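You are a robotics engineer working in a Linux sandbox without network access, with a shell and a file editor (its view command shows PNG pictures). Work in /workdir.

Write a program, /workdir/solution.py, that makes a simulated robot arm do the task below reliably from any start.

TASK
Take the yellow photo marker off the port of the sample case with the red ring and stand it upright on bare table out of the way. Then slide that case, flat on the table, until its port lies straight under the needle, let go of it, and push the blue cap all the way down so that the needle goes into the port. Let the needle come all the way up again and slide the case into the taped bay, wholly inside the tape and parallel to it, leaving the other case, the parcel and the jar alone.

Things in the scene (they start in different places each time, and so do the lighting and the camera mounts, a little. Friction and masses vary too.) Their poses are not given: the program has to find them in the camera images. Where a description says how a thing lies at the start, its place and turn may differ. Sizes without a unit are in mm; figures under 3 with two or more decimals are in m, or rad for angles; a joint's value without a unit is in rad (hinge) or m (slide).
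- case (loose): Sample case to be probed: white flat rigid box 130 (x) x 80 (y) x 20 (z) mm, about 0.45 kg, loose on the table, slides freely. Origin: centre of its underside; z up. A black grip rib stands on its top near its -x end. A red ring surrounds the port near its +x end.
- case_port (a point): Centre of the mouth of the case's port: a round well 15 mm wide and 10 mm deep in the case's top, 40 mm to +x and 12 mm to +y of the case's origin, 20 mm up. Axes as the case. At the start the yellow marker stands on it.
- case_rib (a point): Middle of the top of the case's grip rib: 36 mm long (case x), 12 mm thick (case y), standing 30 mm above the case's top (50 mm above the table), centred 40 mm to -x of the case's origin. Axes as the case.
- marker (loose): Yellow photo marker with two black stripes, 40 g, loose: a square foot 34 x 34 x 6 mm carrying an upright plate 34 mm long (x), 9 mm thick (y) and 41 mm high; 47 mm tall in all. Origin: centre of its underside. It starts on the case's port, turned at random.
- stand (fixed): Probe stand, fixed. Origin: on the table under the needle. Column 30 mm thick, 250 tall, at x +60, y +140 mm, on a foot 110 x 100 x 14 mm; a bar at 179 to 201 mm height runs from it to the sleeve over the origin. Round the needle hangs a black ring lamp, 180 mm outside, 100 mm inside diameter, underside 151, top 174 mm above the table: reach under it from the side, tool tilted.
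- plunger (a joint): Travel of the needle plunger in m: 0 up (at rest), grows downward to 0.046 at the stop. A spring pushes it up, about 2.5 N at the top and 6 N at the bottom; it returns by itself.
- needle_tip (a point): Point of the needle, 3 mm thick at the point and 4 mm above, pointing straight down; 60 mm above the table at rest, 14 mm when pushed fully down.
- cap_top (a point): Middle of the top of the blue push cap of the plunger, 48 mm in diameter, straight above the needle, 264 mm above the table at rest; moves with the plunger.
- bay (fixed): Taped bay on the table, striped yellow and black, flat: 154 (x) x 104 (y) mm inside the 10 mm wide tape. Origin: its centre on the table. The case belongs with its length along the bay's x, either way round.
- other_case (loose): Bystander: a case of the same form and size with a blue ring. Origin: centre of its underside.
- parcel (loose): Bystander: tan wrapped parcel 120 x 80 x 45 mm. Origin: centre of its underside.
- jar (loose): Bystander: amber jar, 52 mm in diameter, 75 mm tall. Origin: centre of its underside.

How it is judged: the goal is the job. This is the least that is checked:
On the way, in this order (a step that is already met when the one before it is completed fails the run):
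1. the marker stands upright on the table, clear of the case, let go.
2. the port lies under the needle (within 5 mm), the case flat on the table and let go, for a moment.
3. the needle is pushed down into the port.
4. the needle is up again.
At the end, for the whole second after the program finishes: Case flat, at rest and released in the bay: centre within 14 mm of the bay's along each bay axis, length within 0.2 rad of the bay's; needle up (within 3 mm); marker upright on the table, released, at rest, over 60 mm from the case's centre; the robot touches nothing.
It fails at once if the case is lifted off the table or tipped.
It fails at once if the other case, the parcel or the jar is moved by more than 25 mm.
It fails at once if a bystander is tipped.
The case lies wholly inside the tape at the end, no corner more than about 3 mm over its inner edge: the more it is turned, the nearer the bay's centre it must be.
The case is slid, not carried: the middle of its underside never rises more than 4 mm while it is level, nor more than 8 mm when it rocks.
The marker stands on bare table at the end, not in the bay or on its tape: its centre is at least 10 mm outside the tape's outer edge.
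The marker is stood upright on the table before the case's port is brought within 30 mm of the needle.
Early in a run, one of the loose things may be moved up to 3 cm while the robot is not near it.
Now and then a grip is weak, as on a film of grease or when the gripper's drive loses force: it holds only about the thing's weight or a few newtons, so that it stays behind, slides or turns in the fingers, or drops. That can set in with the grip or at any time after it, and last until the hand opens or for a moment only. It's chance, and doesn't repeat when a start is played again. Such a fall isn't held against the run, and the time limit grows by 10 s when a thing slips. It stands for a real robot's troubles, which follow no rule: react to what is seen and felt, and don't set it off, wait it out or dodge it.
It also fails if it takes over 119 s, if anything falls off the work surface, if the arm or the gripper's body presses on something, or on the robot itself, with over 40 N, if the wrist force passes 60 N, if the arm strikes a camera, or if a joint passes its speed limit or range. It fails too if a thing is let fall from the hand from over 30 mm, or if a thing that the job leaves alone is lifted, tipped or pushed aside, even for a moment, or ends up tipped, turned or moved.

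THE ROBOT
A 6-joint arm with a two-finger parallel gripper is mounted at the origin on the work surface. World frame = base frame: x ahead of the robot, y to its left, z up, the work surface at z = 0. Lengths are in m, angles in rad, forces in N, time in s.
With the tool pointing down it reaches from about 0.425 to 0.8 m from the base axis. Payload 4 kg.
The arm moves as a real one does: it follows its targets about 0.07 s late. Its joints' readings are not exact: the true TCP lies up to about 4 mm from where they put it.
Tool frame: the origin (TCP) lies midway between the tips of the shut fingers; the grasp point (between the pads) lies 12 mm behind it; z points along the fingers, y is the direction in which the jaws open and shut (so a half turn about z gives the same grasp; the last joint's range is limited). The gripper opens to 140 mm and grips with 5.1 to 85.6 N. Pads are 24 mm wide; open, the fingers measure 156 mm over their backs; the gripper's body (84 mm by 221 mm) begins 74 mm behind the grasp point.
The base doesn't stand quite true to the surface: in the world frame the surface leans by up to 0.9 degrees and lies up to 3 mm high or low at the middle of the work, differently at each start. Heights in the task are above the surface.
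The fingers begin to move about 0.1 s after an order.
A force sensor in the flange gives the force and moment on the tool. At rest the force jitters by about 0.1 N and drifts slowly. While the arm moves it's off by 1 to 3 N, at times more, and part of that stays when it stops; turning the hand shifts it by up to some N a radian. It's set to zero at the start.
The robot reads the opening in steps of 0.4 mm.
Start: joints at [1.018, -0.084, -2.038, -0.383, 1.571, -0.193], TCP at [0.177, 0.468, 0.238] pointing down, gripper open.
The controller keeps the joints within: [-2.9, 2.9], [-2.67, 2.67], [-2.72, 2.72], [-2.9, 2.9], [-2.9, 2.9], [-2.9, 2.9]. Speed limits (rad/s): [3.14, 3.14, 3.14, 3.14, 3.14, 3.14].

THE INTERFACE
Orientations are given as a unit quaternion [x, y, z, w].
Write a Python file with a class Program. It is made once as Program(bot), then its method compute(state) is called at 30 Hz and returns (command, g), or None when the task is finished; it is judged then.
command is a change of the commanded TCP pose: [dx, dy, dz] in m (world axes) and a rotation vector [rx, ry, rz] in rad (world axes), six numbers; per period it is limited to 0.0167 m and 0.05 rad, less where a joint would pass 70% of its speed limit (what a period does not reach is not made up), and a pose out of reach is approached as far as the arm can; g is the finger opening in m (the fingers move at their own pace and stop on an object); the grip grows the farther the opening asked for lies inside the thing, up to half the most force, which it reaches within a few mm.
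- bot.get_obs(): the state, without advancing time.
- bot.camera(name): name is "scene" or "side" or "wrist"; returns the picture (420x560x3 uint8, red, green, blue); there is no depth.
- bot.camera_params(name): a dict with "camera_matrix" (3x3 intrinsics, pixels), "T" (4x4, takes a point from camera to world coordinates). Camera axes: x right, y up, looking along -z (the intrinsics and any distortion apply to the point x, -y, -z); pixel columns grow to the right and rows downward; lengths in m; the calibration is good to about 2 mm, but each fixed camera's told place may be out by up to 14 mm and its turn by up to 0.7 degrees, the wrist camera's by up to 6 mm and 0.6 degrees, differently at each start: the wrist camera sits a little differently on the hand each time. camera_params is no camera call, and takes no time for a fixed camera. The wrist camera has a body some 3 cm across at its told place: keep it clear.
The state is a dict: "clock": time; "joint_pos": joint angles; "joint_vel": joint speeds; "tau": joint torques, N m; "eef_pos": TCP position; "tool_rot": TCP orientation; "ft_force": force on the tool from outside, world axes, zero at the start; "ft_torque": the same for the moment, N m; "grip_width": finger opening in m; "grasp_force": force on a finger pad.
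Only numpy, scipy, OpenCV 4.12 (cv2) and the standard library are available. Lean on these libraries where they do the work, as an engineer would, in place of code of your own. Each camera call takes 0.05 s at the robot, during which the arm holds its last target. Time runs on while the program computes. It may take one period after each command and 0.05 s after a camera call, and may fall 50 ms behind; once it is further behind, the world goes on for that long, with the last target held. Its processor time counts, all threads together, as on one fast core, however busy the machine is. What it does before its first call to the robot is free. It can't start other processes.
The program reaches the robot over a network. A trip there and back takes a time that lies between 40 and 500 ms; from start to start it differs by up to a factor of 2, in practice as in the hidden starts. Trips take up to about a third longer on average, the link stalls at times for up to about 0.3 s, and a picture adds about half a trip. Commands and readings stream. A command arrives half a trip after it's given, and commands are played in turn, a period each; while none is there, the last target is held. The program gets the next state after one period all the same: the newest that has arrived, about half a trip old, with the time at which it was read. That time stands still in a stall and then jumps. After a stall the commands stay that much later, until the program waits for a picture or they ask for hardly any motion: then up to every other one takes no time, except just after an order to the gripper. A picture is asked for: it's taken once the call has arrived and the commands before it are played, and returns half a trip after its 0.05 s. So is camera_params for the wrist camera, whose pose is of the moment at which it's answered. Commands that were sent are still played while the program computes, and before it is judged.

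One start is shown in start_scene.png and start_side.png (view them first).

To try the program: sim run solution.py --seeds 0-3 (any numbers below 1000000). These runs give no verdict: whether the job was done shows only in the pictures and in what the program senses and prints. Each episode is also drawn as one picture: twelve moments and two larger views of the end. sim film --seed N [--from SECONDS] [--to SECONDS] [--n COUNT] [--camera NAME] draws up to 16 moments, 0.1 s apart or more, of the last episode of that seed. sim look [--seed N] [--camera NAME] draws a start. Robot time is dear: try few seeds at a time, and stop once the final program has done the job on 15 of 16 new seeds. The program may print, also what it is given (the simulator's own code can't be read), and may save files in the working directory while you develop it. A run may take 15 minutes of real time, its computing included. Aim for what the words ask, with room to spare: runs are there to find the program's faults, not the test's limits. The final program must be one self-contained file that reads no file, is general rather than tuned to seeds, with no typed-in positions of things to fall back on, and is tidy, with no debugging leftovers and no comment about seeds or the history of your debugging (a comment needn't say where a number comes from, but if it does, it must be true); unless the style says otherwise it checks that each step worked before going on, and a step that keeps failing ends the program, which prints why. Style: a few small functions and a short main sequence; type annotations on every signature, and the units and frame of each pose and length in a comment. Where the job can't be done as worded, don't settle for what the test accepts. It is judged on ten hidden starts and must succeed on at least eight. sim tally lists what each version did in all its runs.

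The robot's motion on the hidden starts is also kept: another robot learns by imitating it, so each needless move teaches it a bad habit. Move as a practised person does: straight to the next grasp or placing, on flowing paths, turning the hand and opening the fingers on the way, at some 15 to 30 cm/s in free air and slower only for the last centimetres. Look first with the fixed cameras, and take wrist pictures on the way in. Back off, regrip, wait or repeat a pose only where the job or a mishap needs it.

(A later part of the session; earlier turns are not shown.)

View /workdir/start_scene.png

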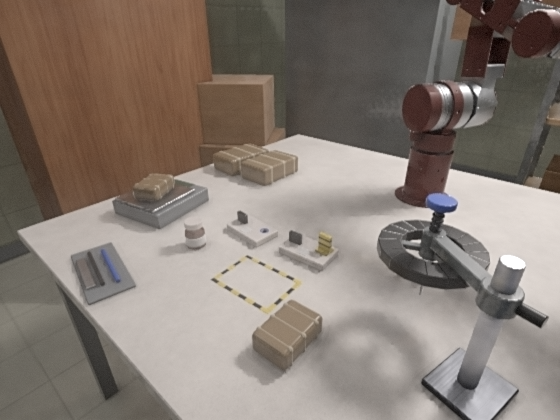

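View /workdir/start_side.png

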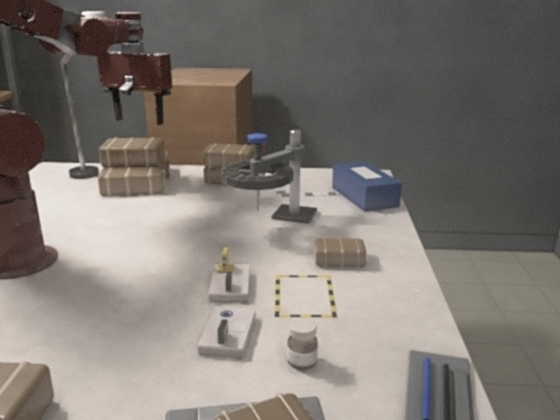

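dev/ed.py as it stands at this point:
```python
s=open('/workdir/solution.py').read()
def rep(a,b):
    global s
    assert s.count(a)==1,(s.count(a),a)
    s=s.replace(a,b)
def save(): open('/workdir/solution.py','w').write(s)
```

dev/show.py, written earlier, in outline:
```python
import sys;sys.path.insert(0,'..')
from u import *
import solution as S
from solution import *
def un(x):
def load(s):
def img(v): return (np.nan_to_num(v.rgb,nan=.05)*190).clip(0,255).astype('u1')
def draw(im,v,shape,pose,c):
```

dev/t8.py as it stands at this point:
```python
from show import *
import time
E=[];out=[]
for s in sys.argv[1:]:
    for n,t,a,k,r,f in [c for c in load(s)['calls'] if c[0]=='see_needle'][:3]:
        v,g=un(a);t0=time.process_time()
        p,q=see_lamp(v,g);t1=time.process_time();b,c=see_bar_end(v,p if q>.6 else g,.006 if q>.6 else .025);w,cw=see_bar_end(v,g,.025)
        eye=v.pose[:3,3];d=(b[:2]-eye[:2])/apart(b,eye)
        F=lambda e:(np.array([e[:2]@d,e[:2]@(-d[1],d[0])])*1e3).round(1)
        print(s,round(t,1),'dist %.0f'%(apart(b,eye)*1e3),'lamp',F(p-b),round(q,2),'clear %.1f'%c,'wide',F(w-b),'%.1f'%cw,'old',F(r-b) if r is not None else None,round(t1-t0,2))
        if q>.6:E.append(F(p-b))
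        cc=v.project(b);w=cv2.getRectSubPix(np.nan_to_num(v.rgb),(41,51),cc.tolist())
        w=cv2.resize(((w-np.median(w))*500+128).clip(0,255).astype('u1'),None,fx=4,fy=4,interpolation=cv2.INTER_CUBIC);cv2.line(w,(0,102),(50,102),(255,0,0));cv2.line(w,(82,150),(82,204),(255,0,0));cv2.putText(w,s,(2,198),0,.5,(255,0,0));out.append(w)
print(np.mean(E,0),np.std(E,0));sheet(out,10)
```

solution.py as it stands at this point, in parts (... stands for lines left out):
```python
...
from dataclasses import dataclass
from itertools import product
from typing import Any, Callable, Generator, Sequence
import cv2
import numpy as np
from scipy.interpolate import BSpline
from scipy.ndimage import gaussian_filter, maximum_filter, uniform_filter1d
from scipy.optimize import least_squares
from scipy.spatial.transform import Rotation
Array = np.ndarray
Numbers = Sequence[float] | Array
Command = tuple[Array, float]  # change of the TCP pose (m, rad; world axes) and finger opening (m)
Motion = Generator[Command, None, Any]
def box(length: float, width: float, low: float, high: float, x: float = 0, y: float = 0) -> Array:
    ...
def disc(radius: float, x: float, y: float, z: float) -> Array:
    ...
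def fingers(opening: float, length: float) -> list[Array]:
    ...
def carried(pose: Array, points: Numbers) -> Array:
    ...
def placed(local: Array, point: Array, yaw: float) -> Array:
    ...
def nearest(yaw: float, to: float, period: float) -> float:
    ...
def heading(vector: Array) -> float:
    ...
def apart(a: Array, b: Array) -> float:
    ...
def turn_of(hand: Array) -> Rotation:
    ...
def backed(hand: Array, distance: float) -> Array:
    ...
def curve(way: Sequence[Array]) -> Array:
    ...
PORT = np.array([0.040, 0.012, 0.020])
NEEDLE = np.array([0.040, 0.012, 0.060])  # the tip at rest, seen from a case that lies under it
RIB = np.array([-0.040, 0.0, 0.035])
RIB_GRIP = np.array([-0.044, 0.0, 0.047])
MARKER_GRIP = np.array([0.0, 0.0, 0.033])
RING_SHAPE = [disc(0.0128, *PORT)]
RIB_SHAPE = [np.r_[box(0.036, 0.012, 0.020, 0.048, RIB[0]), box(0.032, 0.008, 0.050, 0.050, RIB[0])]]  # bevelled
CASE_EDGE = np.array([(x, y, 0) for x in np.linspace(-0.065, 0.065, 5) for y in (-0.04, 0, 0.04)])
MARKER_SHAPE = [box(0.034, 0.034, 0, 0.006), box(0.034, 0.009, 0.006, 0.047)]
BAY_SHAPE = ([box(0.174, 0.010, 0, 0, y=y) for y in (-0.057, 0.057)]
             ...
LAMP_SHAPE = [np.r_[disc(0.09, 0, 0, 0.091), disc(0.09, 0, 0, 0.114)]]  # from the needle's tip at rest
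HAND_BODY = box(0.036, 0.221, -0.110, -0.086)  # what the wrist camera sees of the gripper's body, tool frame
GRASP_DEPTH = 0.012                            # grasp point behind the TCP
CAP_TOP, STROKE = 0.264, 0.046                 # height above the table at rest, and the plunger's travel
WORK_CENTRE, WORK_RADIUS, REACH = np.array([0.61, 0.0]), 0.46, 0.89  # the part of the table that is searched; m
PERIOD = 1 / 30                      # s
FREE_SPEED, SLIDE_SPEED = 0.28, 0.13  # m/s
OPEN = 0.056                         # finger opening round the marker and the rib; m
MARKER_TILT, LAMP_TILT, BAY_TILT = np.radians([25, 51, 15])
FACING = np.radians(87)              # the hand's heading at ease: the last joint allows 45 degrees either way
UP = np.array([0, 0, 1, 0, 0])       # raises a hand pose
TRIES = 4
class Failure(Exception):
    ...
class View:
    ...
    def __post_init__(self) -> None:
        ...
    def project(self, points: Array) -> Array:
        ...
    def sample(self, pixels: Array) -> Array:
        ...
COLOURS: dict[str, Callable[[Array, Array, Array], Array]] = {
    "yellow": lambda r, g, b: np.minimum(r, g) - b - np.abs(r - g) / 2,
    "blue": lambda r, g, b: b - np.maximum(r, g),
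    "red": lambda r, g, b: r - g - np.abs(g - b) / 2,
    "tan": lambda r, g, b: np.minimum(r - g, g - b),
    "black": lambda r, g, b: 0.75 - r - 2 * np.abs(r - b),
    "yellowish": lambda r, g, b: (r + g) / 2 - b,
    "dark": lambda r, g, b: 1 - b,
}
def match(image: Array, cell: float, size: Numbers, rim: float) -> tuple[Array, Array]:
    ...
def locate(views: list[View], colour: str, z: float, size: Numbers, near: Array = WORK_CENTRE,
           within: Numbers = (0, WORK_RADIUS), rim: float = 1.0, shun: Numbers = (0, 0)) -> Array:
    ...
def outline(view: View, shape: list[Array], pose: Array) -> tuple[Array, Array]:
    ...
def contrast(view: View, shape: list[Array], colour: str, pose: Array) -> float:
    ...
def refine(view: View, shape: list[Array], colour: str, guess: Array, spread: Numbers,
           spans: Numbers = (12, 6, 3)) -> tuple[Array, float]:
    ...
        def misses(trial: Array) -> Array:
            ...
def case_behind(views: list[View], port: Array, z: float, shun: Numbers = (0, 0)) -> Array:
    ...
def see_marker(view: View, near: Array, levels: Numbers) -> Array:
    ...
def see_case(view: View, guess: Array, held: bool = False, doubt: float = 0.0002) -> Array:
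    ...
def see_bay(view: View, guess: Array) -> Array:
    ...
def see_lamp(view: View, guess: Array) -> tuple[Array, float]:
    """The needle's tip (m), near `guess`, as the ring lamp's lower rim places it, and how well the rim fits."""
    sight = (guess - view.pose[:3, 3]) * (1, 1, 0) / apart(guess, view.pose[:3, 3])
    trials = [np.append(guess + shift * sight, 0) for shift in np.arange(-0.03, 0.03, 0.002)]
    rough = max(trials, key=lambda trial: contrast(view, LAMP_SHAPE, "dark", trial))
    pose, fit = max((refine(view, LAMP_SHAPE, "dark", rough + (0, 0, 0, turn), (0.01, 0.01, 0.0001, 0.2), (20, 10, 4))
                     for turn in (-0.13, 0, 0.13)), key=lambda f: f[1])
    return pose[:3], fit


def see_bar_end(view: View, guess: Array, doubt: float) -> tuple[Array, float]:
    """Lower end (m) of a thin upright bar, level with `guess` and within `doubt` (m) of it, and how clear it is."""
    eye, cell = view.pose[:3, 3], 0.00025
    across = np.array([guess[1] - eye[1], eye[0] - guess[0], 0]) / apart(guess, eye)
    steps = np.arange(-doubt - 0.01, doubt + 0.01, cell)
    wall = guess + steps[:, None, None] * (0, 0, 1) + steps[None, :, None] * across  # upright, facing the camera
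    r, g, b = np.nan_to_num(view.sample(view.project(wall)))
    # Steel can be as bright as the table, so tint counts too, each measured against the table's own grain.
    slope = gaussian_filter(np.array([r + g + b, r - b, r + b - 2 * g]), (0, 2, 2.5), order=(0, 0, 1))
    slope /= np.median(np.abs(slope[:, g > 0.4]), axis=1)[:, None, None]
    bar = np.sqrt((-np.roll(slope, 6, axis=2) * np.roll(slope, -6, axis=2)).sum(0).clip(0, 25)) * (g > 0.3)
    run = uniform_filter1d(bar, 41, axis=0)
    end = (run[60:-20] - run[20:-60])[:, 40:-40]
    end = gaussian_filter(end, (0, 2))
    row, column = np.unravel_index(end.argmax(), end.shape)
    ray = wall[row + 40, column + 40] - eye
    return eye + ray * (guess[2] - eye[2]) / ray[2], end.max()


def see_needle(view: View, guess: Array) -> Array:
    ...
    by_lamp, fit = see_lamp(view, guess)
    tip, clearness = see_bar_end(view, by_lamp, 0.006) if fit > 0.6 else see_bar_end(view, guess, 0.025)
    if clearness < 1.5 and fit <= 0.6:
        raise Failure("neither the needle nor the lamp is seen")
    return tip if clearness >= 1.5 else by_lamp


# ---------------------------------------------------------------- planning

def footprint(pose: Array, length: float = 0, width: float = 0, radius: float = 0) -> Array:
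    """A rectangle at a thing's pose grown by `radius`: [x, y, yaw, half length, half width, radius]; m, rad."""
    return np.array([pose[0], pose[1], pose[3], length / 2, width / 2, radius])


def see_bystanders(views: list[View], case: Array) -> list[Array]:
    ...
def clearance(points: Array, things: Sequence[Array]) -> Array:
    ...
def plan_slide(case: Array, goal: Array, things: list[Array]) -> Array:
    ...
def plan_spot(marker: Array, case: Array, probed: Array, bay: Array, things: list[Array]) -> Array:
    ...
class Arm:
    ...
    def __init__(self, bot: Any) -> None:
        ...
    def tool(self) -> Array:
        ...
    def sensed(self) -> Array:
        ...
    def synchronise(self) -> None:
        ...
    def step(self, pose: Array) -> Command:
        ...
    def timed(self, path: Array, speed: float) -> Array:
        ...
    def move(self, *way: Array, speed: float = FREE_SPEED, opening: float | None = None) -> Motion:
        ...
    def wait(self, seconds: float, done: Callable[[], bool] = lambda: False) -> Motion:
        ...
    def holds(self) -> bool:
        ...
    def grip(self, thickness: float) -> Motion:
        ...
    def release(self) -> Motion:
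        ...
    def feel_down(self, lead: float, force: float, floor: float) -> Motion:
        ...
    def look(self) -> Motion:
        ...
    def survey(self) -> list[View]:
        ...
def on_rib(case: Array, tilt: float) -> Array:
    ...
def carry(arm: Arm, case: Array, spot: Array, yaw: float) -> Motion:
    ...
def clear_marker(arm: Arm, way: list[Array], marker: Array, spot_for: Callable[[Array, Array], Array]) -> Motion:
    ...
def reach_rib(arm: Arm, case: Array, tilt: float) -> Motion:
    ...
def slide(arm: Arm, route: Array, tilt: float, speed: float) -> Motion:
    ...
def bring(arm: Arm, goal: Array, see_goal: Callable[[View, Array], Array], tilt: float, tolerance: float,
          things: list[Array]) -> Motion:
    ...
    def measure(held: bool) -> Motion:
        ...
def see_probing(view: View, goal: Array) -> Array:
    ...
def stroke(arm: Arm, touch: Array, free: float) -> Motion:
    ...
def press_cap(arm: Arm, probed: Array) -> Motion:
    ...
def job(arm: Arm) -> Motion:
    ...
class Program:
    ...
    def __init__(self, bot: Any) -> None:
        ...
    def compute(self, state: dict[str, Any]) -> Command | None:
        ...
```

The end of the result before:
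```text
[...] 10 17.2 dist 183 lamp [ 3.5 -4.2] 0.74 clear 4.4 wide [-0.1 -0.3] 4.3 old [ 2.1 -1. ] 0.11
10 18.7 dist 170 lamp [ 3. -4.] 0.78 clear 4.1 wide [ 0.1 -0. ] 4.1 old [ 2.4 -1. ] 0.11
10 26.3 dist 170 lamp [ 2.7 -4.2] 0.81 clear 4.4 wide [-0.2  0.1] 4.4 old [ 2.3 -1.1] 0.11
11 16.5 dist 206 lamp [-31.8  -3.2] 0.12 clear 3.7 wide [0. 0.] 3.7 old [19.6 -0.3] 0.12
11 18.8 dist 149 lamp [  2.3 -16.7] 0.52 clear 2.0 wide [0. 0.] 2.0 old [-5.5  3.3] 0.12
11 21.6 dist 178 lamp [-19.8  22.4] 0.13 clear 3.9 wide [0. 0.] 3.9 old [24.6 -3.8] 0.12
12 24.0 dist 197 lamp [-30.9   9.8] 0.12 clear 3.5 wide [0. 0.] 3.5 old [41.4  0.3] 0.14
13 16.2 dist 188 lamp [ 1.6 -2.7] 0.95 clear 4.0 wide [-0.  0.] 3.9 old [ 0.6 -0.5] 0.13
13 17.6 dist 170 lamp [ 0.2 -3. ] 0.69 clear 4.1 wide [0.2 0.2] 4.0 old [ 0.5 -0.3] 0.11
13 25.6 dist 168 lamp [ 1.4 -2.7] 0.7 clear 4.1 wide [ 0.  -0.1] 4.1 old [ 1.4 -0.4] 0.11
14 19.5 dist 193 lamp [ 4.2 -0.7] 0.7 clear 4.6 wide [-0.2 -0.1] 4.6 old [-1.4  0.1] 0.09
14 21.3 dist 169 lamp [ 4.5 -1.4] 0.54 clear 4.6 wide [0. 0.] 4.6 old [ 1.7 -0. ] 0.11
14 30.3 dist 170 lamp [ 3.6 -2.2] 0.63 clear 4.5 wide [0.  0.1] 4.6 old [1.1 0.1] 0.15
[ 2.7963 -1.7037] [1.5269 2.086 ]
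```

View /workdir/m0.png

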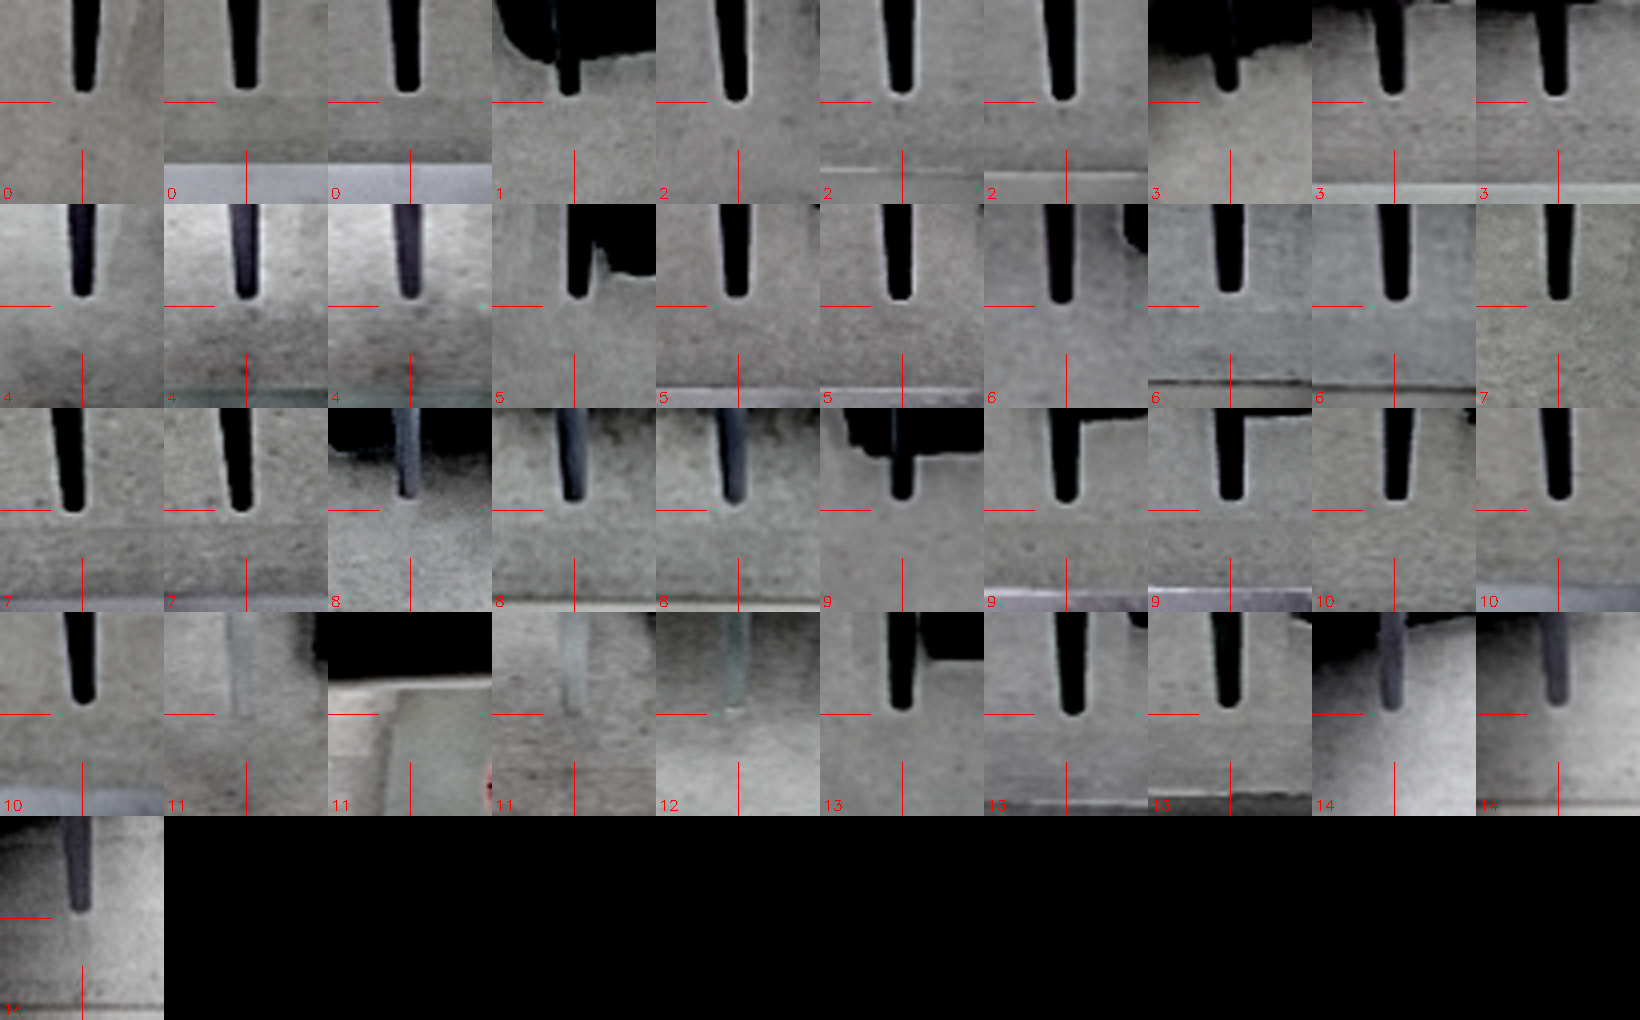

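```bash
cd /workdir/dev; python3 - <<'E'
from ed import *
import ed
a=ed.s.index('def see_bar_end');b=ed.s.index('# ---------------------------------------------------------------- planning')
ed.s=ed.s[:a]+'''def bar_end(bar: Array, allowed: Array) -> tuple[int, int, float]:
    """Row and column, among those allowed, where a stripe along the rows of `bar` begins most clearly, and how so."""
    run = uniform_filter1d(gaussian_filter(bar, (0, 2)), 41, axis=0)
    step = (np.roll(run, -20, axis=0) - np.roll(run, 20, axis=0)) * allowed
    return *np.unravel_index(step.argmax(), step.shape), step.max()


def see_tip(view: View, guess: Array, doubt: float) -> tuple[Array, float]:
    """Lower end (m) of a thin upright rod, level with `guess` and within `doubt` (m) of it, and how clear it is."""
    eye, steps = view.pose[:3, 3], np.arange(-doubt - 0.01, doubt + 0.01, 0.00025)
    sight = (guess - eye) * (1, 1, 0) / apart(guess, eye)
    wall = guess + steps[:, None, None] * (0, 0, 1) + steps[:, None] * np.cross(sight, (0, 0, 1))  # facing the camera
    r, g, b = np.nan_to_num(view.sample(view.project(wall)))
    # Steel can be as bright as the table, so tint counts too, each measured against the table's own grain.
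    slope = gaussian_filter(np.array([r + g + b, r - b, r + b - 2 * g]), (0, 2, 2.5), order=(0, 0, 1))
    slope /= np.median(np.abs(slope[:, g > 0.4]), axis=1)[:, None, None]
    bar = np.sqrt((-np.roll(slope, 6, axis=2) * np.roll(slope, -6, axis=2)).sum(0).clip(0)) * (g > 0.2)
    row, column, clearness = bar_end(bar.clip(0, 5), np.abs(wall - guess).max(-1) < doubt)
    strength = np.median(bar[row + 8:row + 24, column])  # so clipped, the step lies where the stripe is half as strong
    row, column, _ = bar_end(bar.clip(0, max(strength, 5)), np.abs(wall - wall[row, column]).max(-1) < 0.003)
    ray = wall[row, column] - eye
    return eye + ray * (guess[2] - eye[2]) / ray[2] + 0.0015 * sight, clearness  # the end seen is the point's near rim


def see_needle(view: View, guess: Array) -> Array:
    """The needle's tip (m) near `guess` and level with it: seen itself if it stands out, else by the lamp."""
    by_lamp, fit = see_lamp(view, guess)
    tip, clearness = see_tip(view, by_lamp, 0.008) if fit > 0.6 else see_tip(view, guess, 0.025)
    if clearness < 2.5 and fit <= 0.6:
        raise Failure("neither the needle nor the lamp is seen")
    return tip if clearness >= 2.5 else by_lamp


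'''+ed.s[b:]
rep('(20, 10, 4))','(20, 8, 4, 3))')
save()
E
sed -i 's/see_bar_end/see_tip/g;s/,.006 if/,.008 if/;s/cc=v.project(b);/cc=v.project(b-np.r_[d*.0015,0]);/' t8.py; python3 t8.py 0 1 2 3 4 5 6 7 8 9 10 11 12 13 14
```

View /workdir/m0.png

```bash
cd /workdir; sim film --seed 6 --from 1 --to 11.5 --n 16 --camera side
```

```text
0 18.2 dist 213 lamp [-41.6 -37.3] 0.26 clear 3.9 wide [0. 0.] 3.9 old [-1.9  0.8] 0.14
0 19.8 dist 167 lamp [-1.  -2.7] 0.82 clear 3.8 wide [-0. -0.] 3.9 old [-1.2 -0.5] 0.15
0 21.4 dist 166 lamp [-1. -3.] 0.73 clear 3.7 wide [ 0.2 -0.2] 3.8 old [-1.9 -0.1] 0.14
1 16.9 dist 208 lamp [-34.4   3.4] 0.28 clear 3.8 wide [0. 0.] 3.8 old [-1.9 -0.2] 0.14
2 17.3 dist 191 lamp [-1.5 -0.7] 0.88 clear 4.3 wide [ 0.2 -0.1] 4.4 old [-1.6 -0.5] 0.13
2 18.9 dist 168 lamp [-2.1 -0.2] 0.78 clear 3.9 wide [-0.1  0.1] 4.0 old [-1.6  0.6] 0.16
2 26.2 dist 169 lamp [-2.1 -0.7] 0.73 clear 3.7 wide [ 0.1 -0. ] 3.8 old [-2.   0.2] 0.14
3 18.3 dist 198 lamp [-30.6  -0.8] 0.3 clear 3.6 wide [0. 0.] 3.6 old [-1.9 -0.4] 0.14
3 20.0 dist 168 lamp [0.5 2. ] 0.76 clear 3.8 wide [ 0. -0.] 3.9 old [-1.8  0.2] 0.14
3 27.9 dist 169 lamp [0.5 1.5] 0.74 clear 4.2 wide [0.2 0. ] 4.2 old [-1.9  0. ] 0.15
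4 17.1 dist 210 lamp [-35.6 -19.5] 0.22 clear 3.7 wide [0. 0.] 3.7 old [-2.2  0.2] 0.14
4 18.9 dist 175 lamp [ 1.9 -3.2] 0.81 clear 3.3 wide [-1.2  0. ] 3.2 old [-1.8 -0.2] 0.14
4 26.0 dist 176 lamp [ 1.6 -3.7] 0.8 clear 3.9 wide [ 0.3 -0.2] 3.8 old [-0.9 -0.7] 0.14
5 18.4 dist 207 lamp [-36.4  -4.8] 0.25 clear 3.3 wide [0. 0.] 3.3 old [-0.8 -0.1] 0.15
5 20.3 dist 177 lamp [-2.1 -1.7] 0.76 clear 3.8 wide [ 0.1 -0. ] 3.9 old [-1.7  0.5] 0.2
5 29.1 dist 177 lamp [-2.4 -2.2] 0.77 clear 4.1 wide [0.2 0. ] 4.1 old [-1.9 -0.2] 0.14
6 17.7 dist 198 lamp [-30.4 -16.6] 0.23 clear 3.7 wide [0. 0.] 3.7 old [-1.8  0.1] 0.14
6 19.4 dist 167 lamp [ 1.  -3.5] 0.85 clear 4.1 wide [ 0.4 -0.1] 4.1 old [-1.4 -0.3] 0.13
6 27.7 dist 168 lamp [ 0.7 -3.7] 0.84 clear 4.1 wide [ 0.1 -0.1] 4.1 old [-2.   0.2] 0.13
7 17.0 dist 197 lamp [-22.3  -1.4] 0.24 clear 3.9 wide [0. 0.] 3.9 old [-1.2  0.4] 0.13
7 18.7 dist 169 lamp [0.2 1.7] 0.91 clear 4.1 wide [ 0.2 -0.1] 4.1 old [-1.3 -0.3] 0.14
7 26.6 dist 170 lamp [-0.4  1.5] 0.89 clear 3.9 wide [-0.2  0.1] 4.0 old [-1.9  0.1] 0.13
8 19.1 dist 203 lamp [-29.3  -1.2] 0.26 clear 4.1 wide [0. 0.] 4.1 old [-4.   0.3] 0.13
8 21.0 dist 169 lamp [2.2 1.2] 0.71 clear 3.9 wide [-0. -0.] 3.9 old [-1.5  0.5] 0.19
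8 28.5 dist 170 lamp [1.6 1.2] 0.72 clear 3.8 wide [-0.1  0. ] 3.8 old [-1.8  0. ] 0.14
9 16.7 dist 197 lamp [-27.3   8.7] 0.2 clear 3.9 wide [0. 0.] 3.9 old [-1.8  0.4] 0.14
9 18.3 dist 171 lamp [ 0.5 -2.2] 0.79 clear 3.9 wide [-0.   0.2] 4.0 old [-1.5 -0.3] 0.14
9 26.5 dist 171 lamp [ 0.2 -2.5] 0.8 clear 3.9 wide [-0.1  0. ] 3.9 old [-1.9 -0.2] 0.14
10 17.2 dist 186 lamp [-0.1 -3.7] 0.8 clear 4.4 wide [ 0.  -0.2] 4.3 old [-1.5 -0.7] 0.13
10 18.7 dist 174 lamp [-0.7 -3.5] 0.81 clear 4.0 wide [ 0.1 -0. ] 4.1 old [-1.4 -0.5] 0.14
10 26.3 dist 174 lamp [-1.  -3.7] 0.81 clear 4.4 wide [ 0.1 -0.1] 4.4 old [-1.4 -0.6] 0.14
11 16.5 dist 208 lamp [-34.4   2.1] 0.14 clear 3.7 wide [0. 0.] 3.7 old [18.1 -0.6] 0.14
11 18.8 dist 151 lamp [  0.9 -16.3] 0.57 clear 2.0 wide [0. 0.] 2.0 old [-6.9  3.5] 0.15
11 21.6 dist 181 lamp [-21.8  20.5] 0.19 clear 3.9 wide [0. 0.] 3.9 old [21.6 -4. ] 0.21
12 24.0 dist 201 lamp [-31.5  -2.3] 0.12 clear 3.5 wide [0. 0.] 3.5 old [37.9 -0.4] 0.15
13 16.2 dist 190 lamp [-0.6 -2.5] 0.92 clear 4.0 wide [-0.1 -0.1] 3.9 old [-1.6 -0.6] 0.12
13 17.6 dist 171 lamp [-1.  -2.2] 0.71 clear 4.0 wide [0.1 0.1] 4.0 old [-0.5  0.6] 0.21
13 25.6 dist 171 lamp [-1.8 -2.7] 0.72 clear 4.0 wide [ 0.1 -0.1] 4.1 old [-1.7 -0.4] 0.21
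14 19.5 dist 195 lamp [ 2.  -0.5] 0.75 clear 4.6 wide [0.1 0. ] 4.6 old [-3.6 -0. ] 0.17
14 21.3 dist 173 lamp [ 1.  -2.2] 0.63 clear 4.5 wide [-0.3  0. ] 4.6 old [-1.8  0. ] 0.21
14 30.3 dist 172 lamp [ 1.  -2.2] 0.62 clear 4.4 wide [0.  0.1] 4.6 old [-1.5  0.1] 0.21
[-0.1036 -1.575 ] [1.3508 1.878 ]
```

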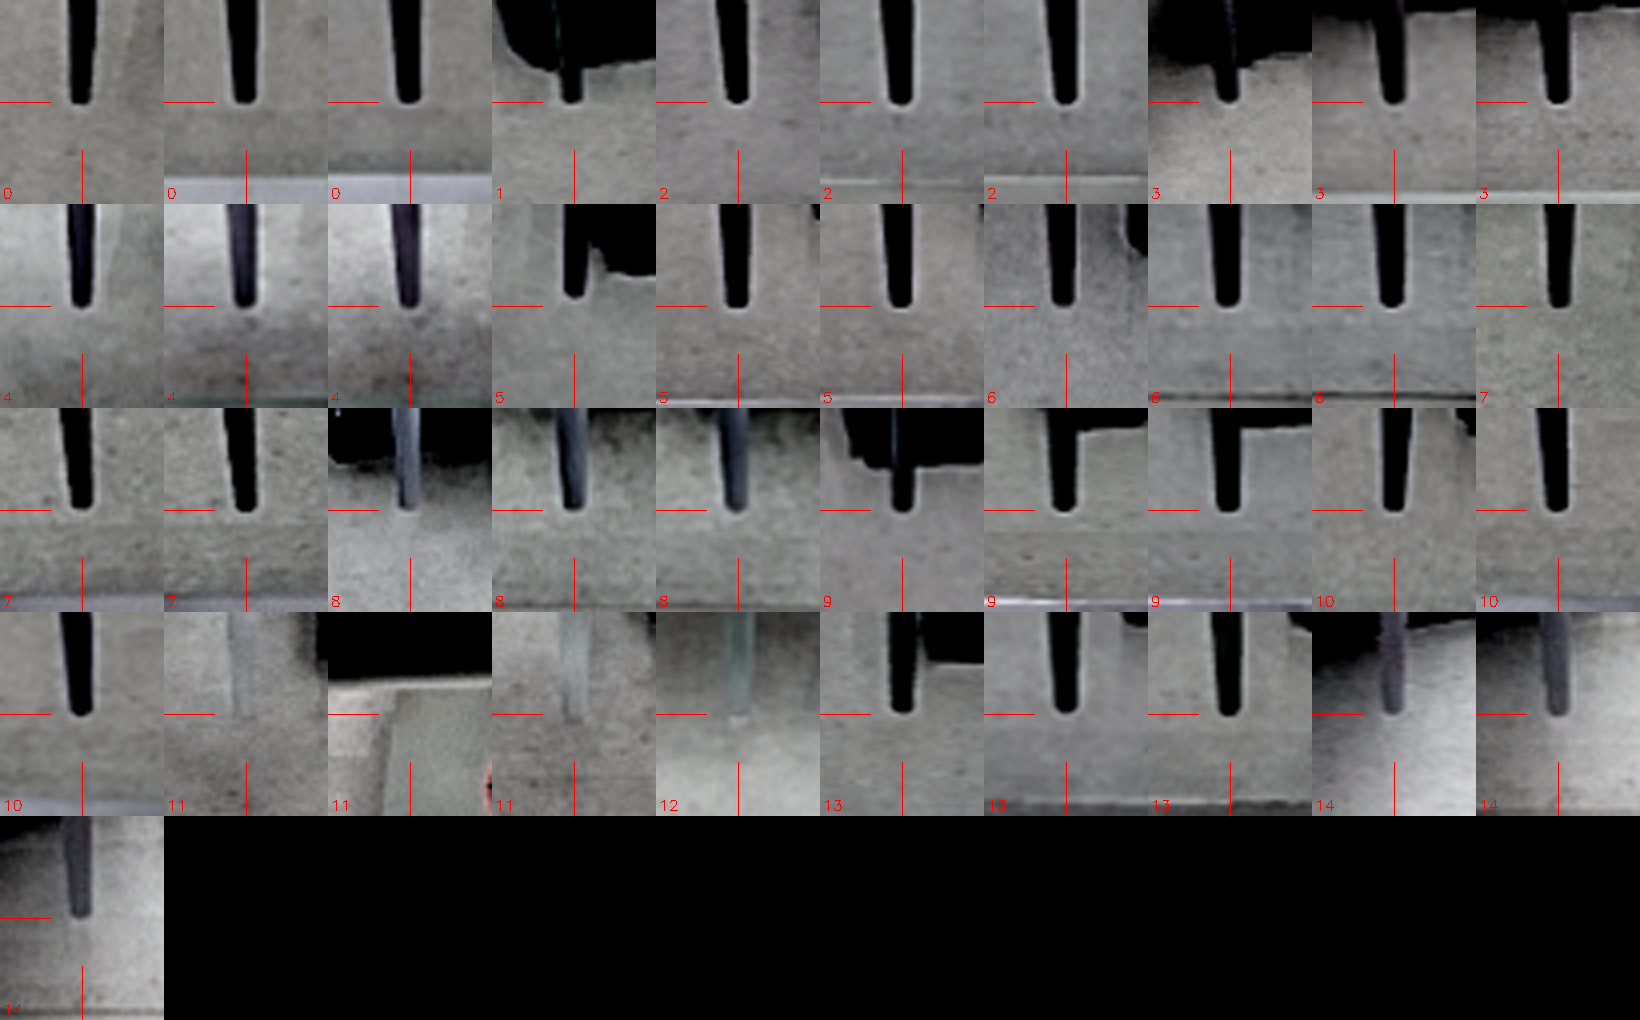

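```text
picture: /workdir/pics/part_1_6.png
```

View /workdir/pics/part_1_6.png

```bash
cd /workdir/dev; cat > t9.py <<'E'
from show import *
out=[]
for s in sys.argv[1:]:
    P=[x for x in load(s)['pics'] if x[0]=='scene']
    o=[ortho(x[1],x[3],z=.03,x0=.35,x1=.95,y0=-.45,y1=.25,res=.002) for x in P[:2]]
    out.append(np.dstack([o[0][...,1],o[1][...,1],o[1][...,1]]));cv2.putText(out[-1],s,(5,15),0,.5,(255,255,0))
sheet(out,5)
E
python3 t9.py 0 1 2 3 4 5 6 7 8 9 10 11 12 13 14
```

View /workdir/m0.png

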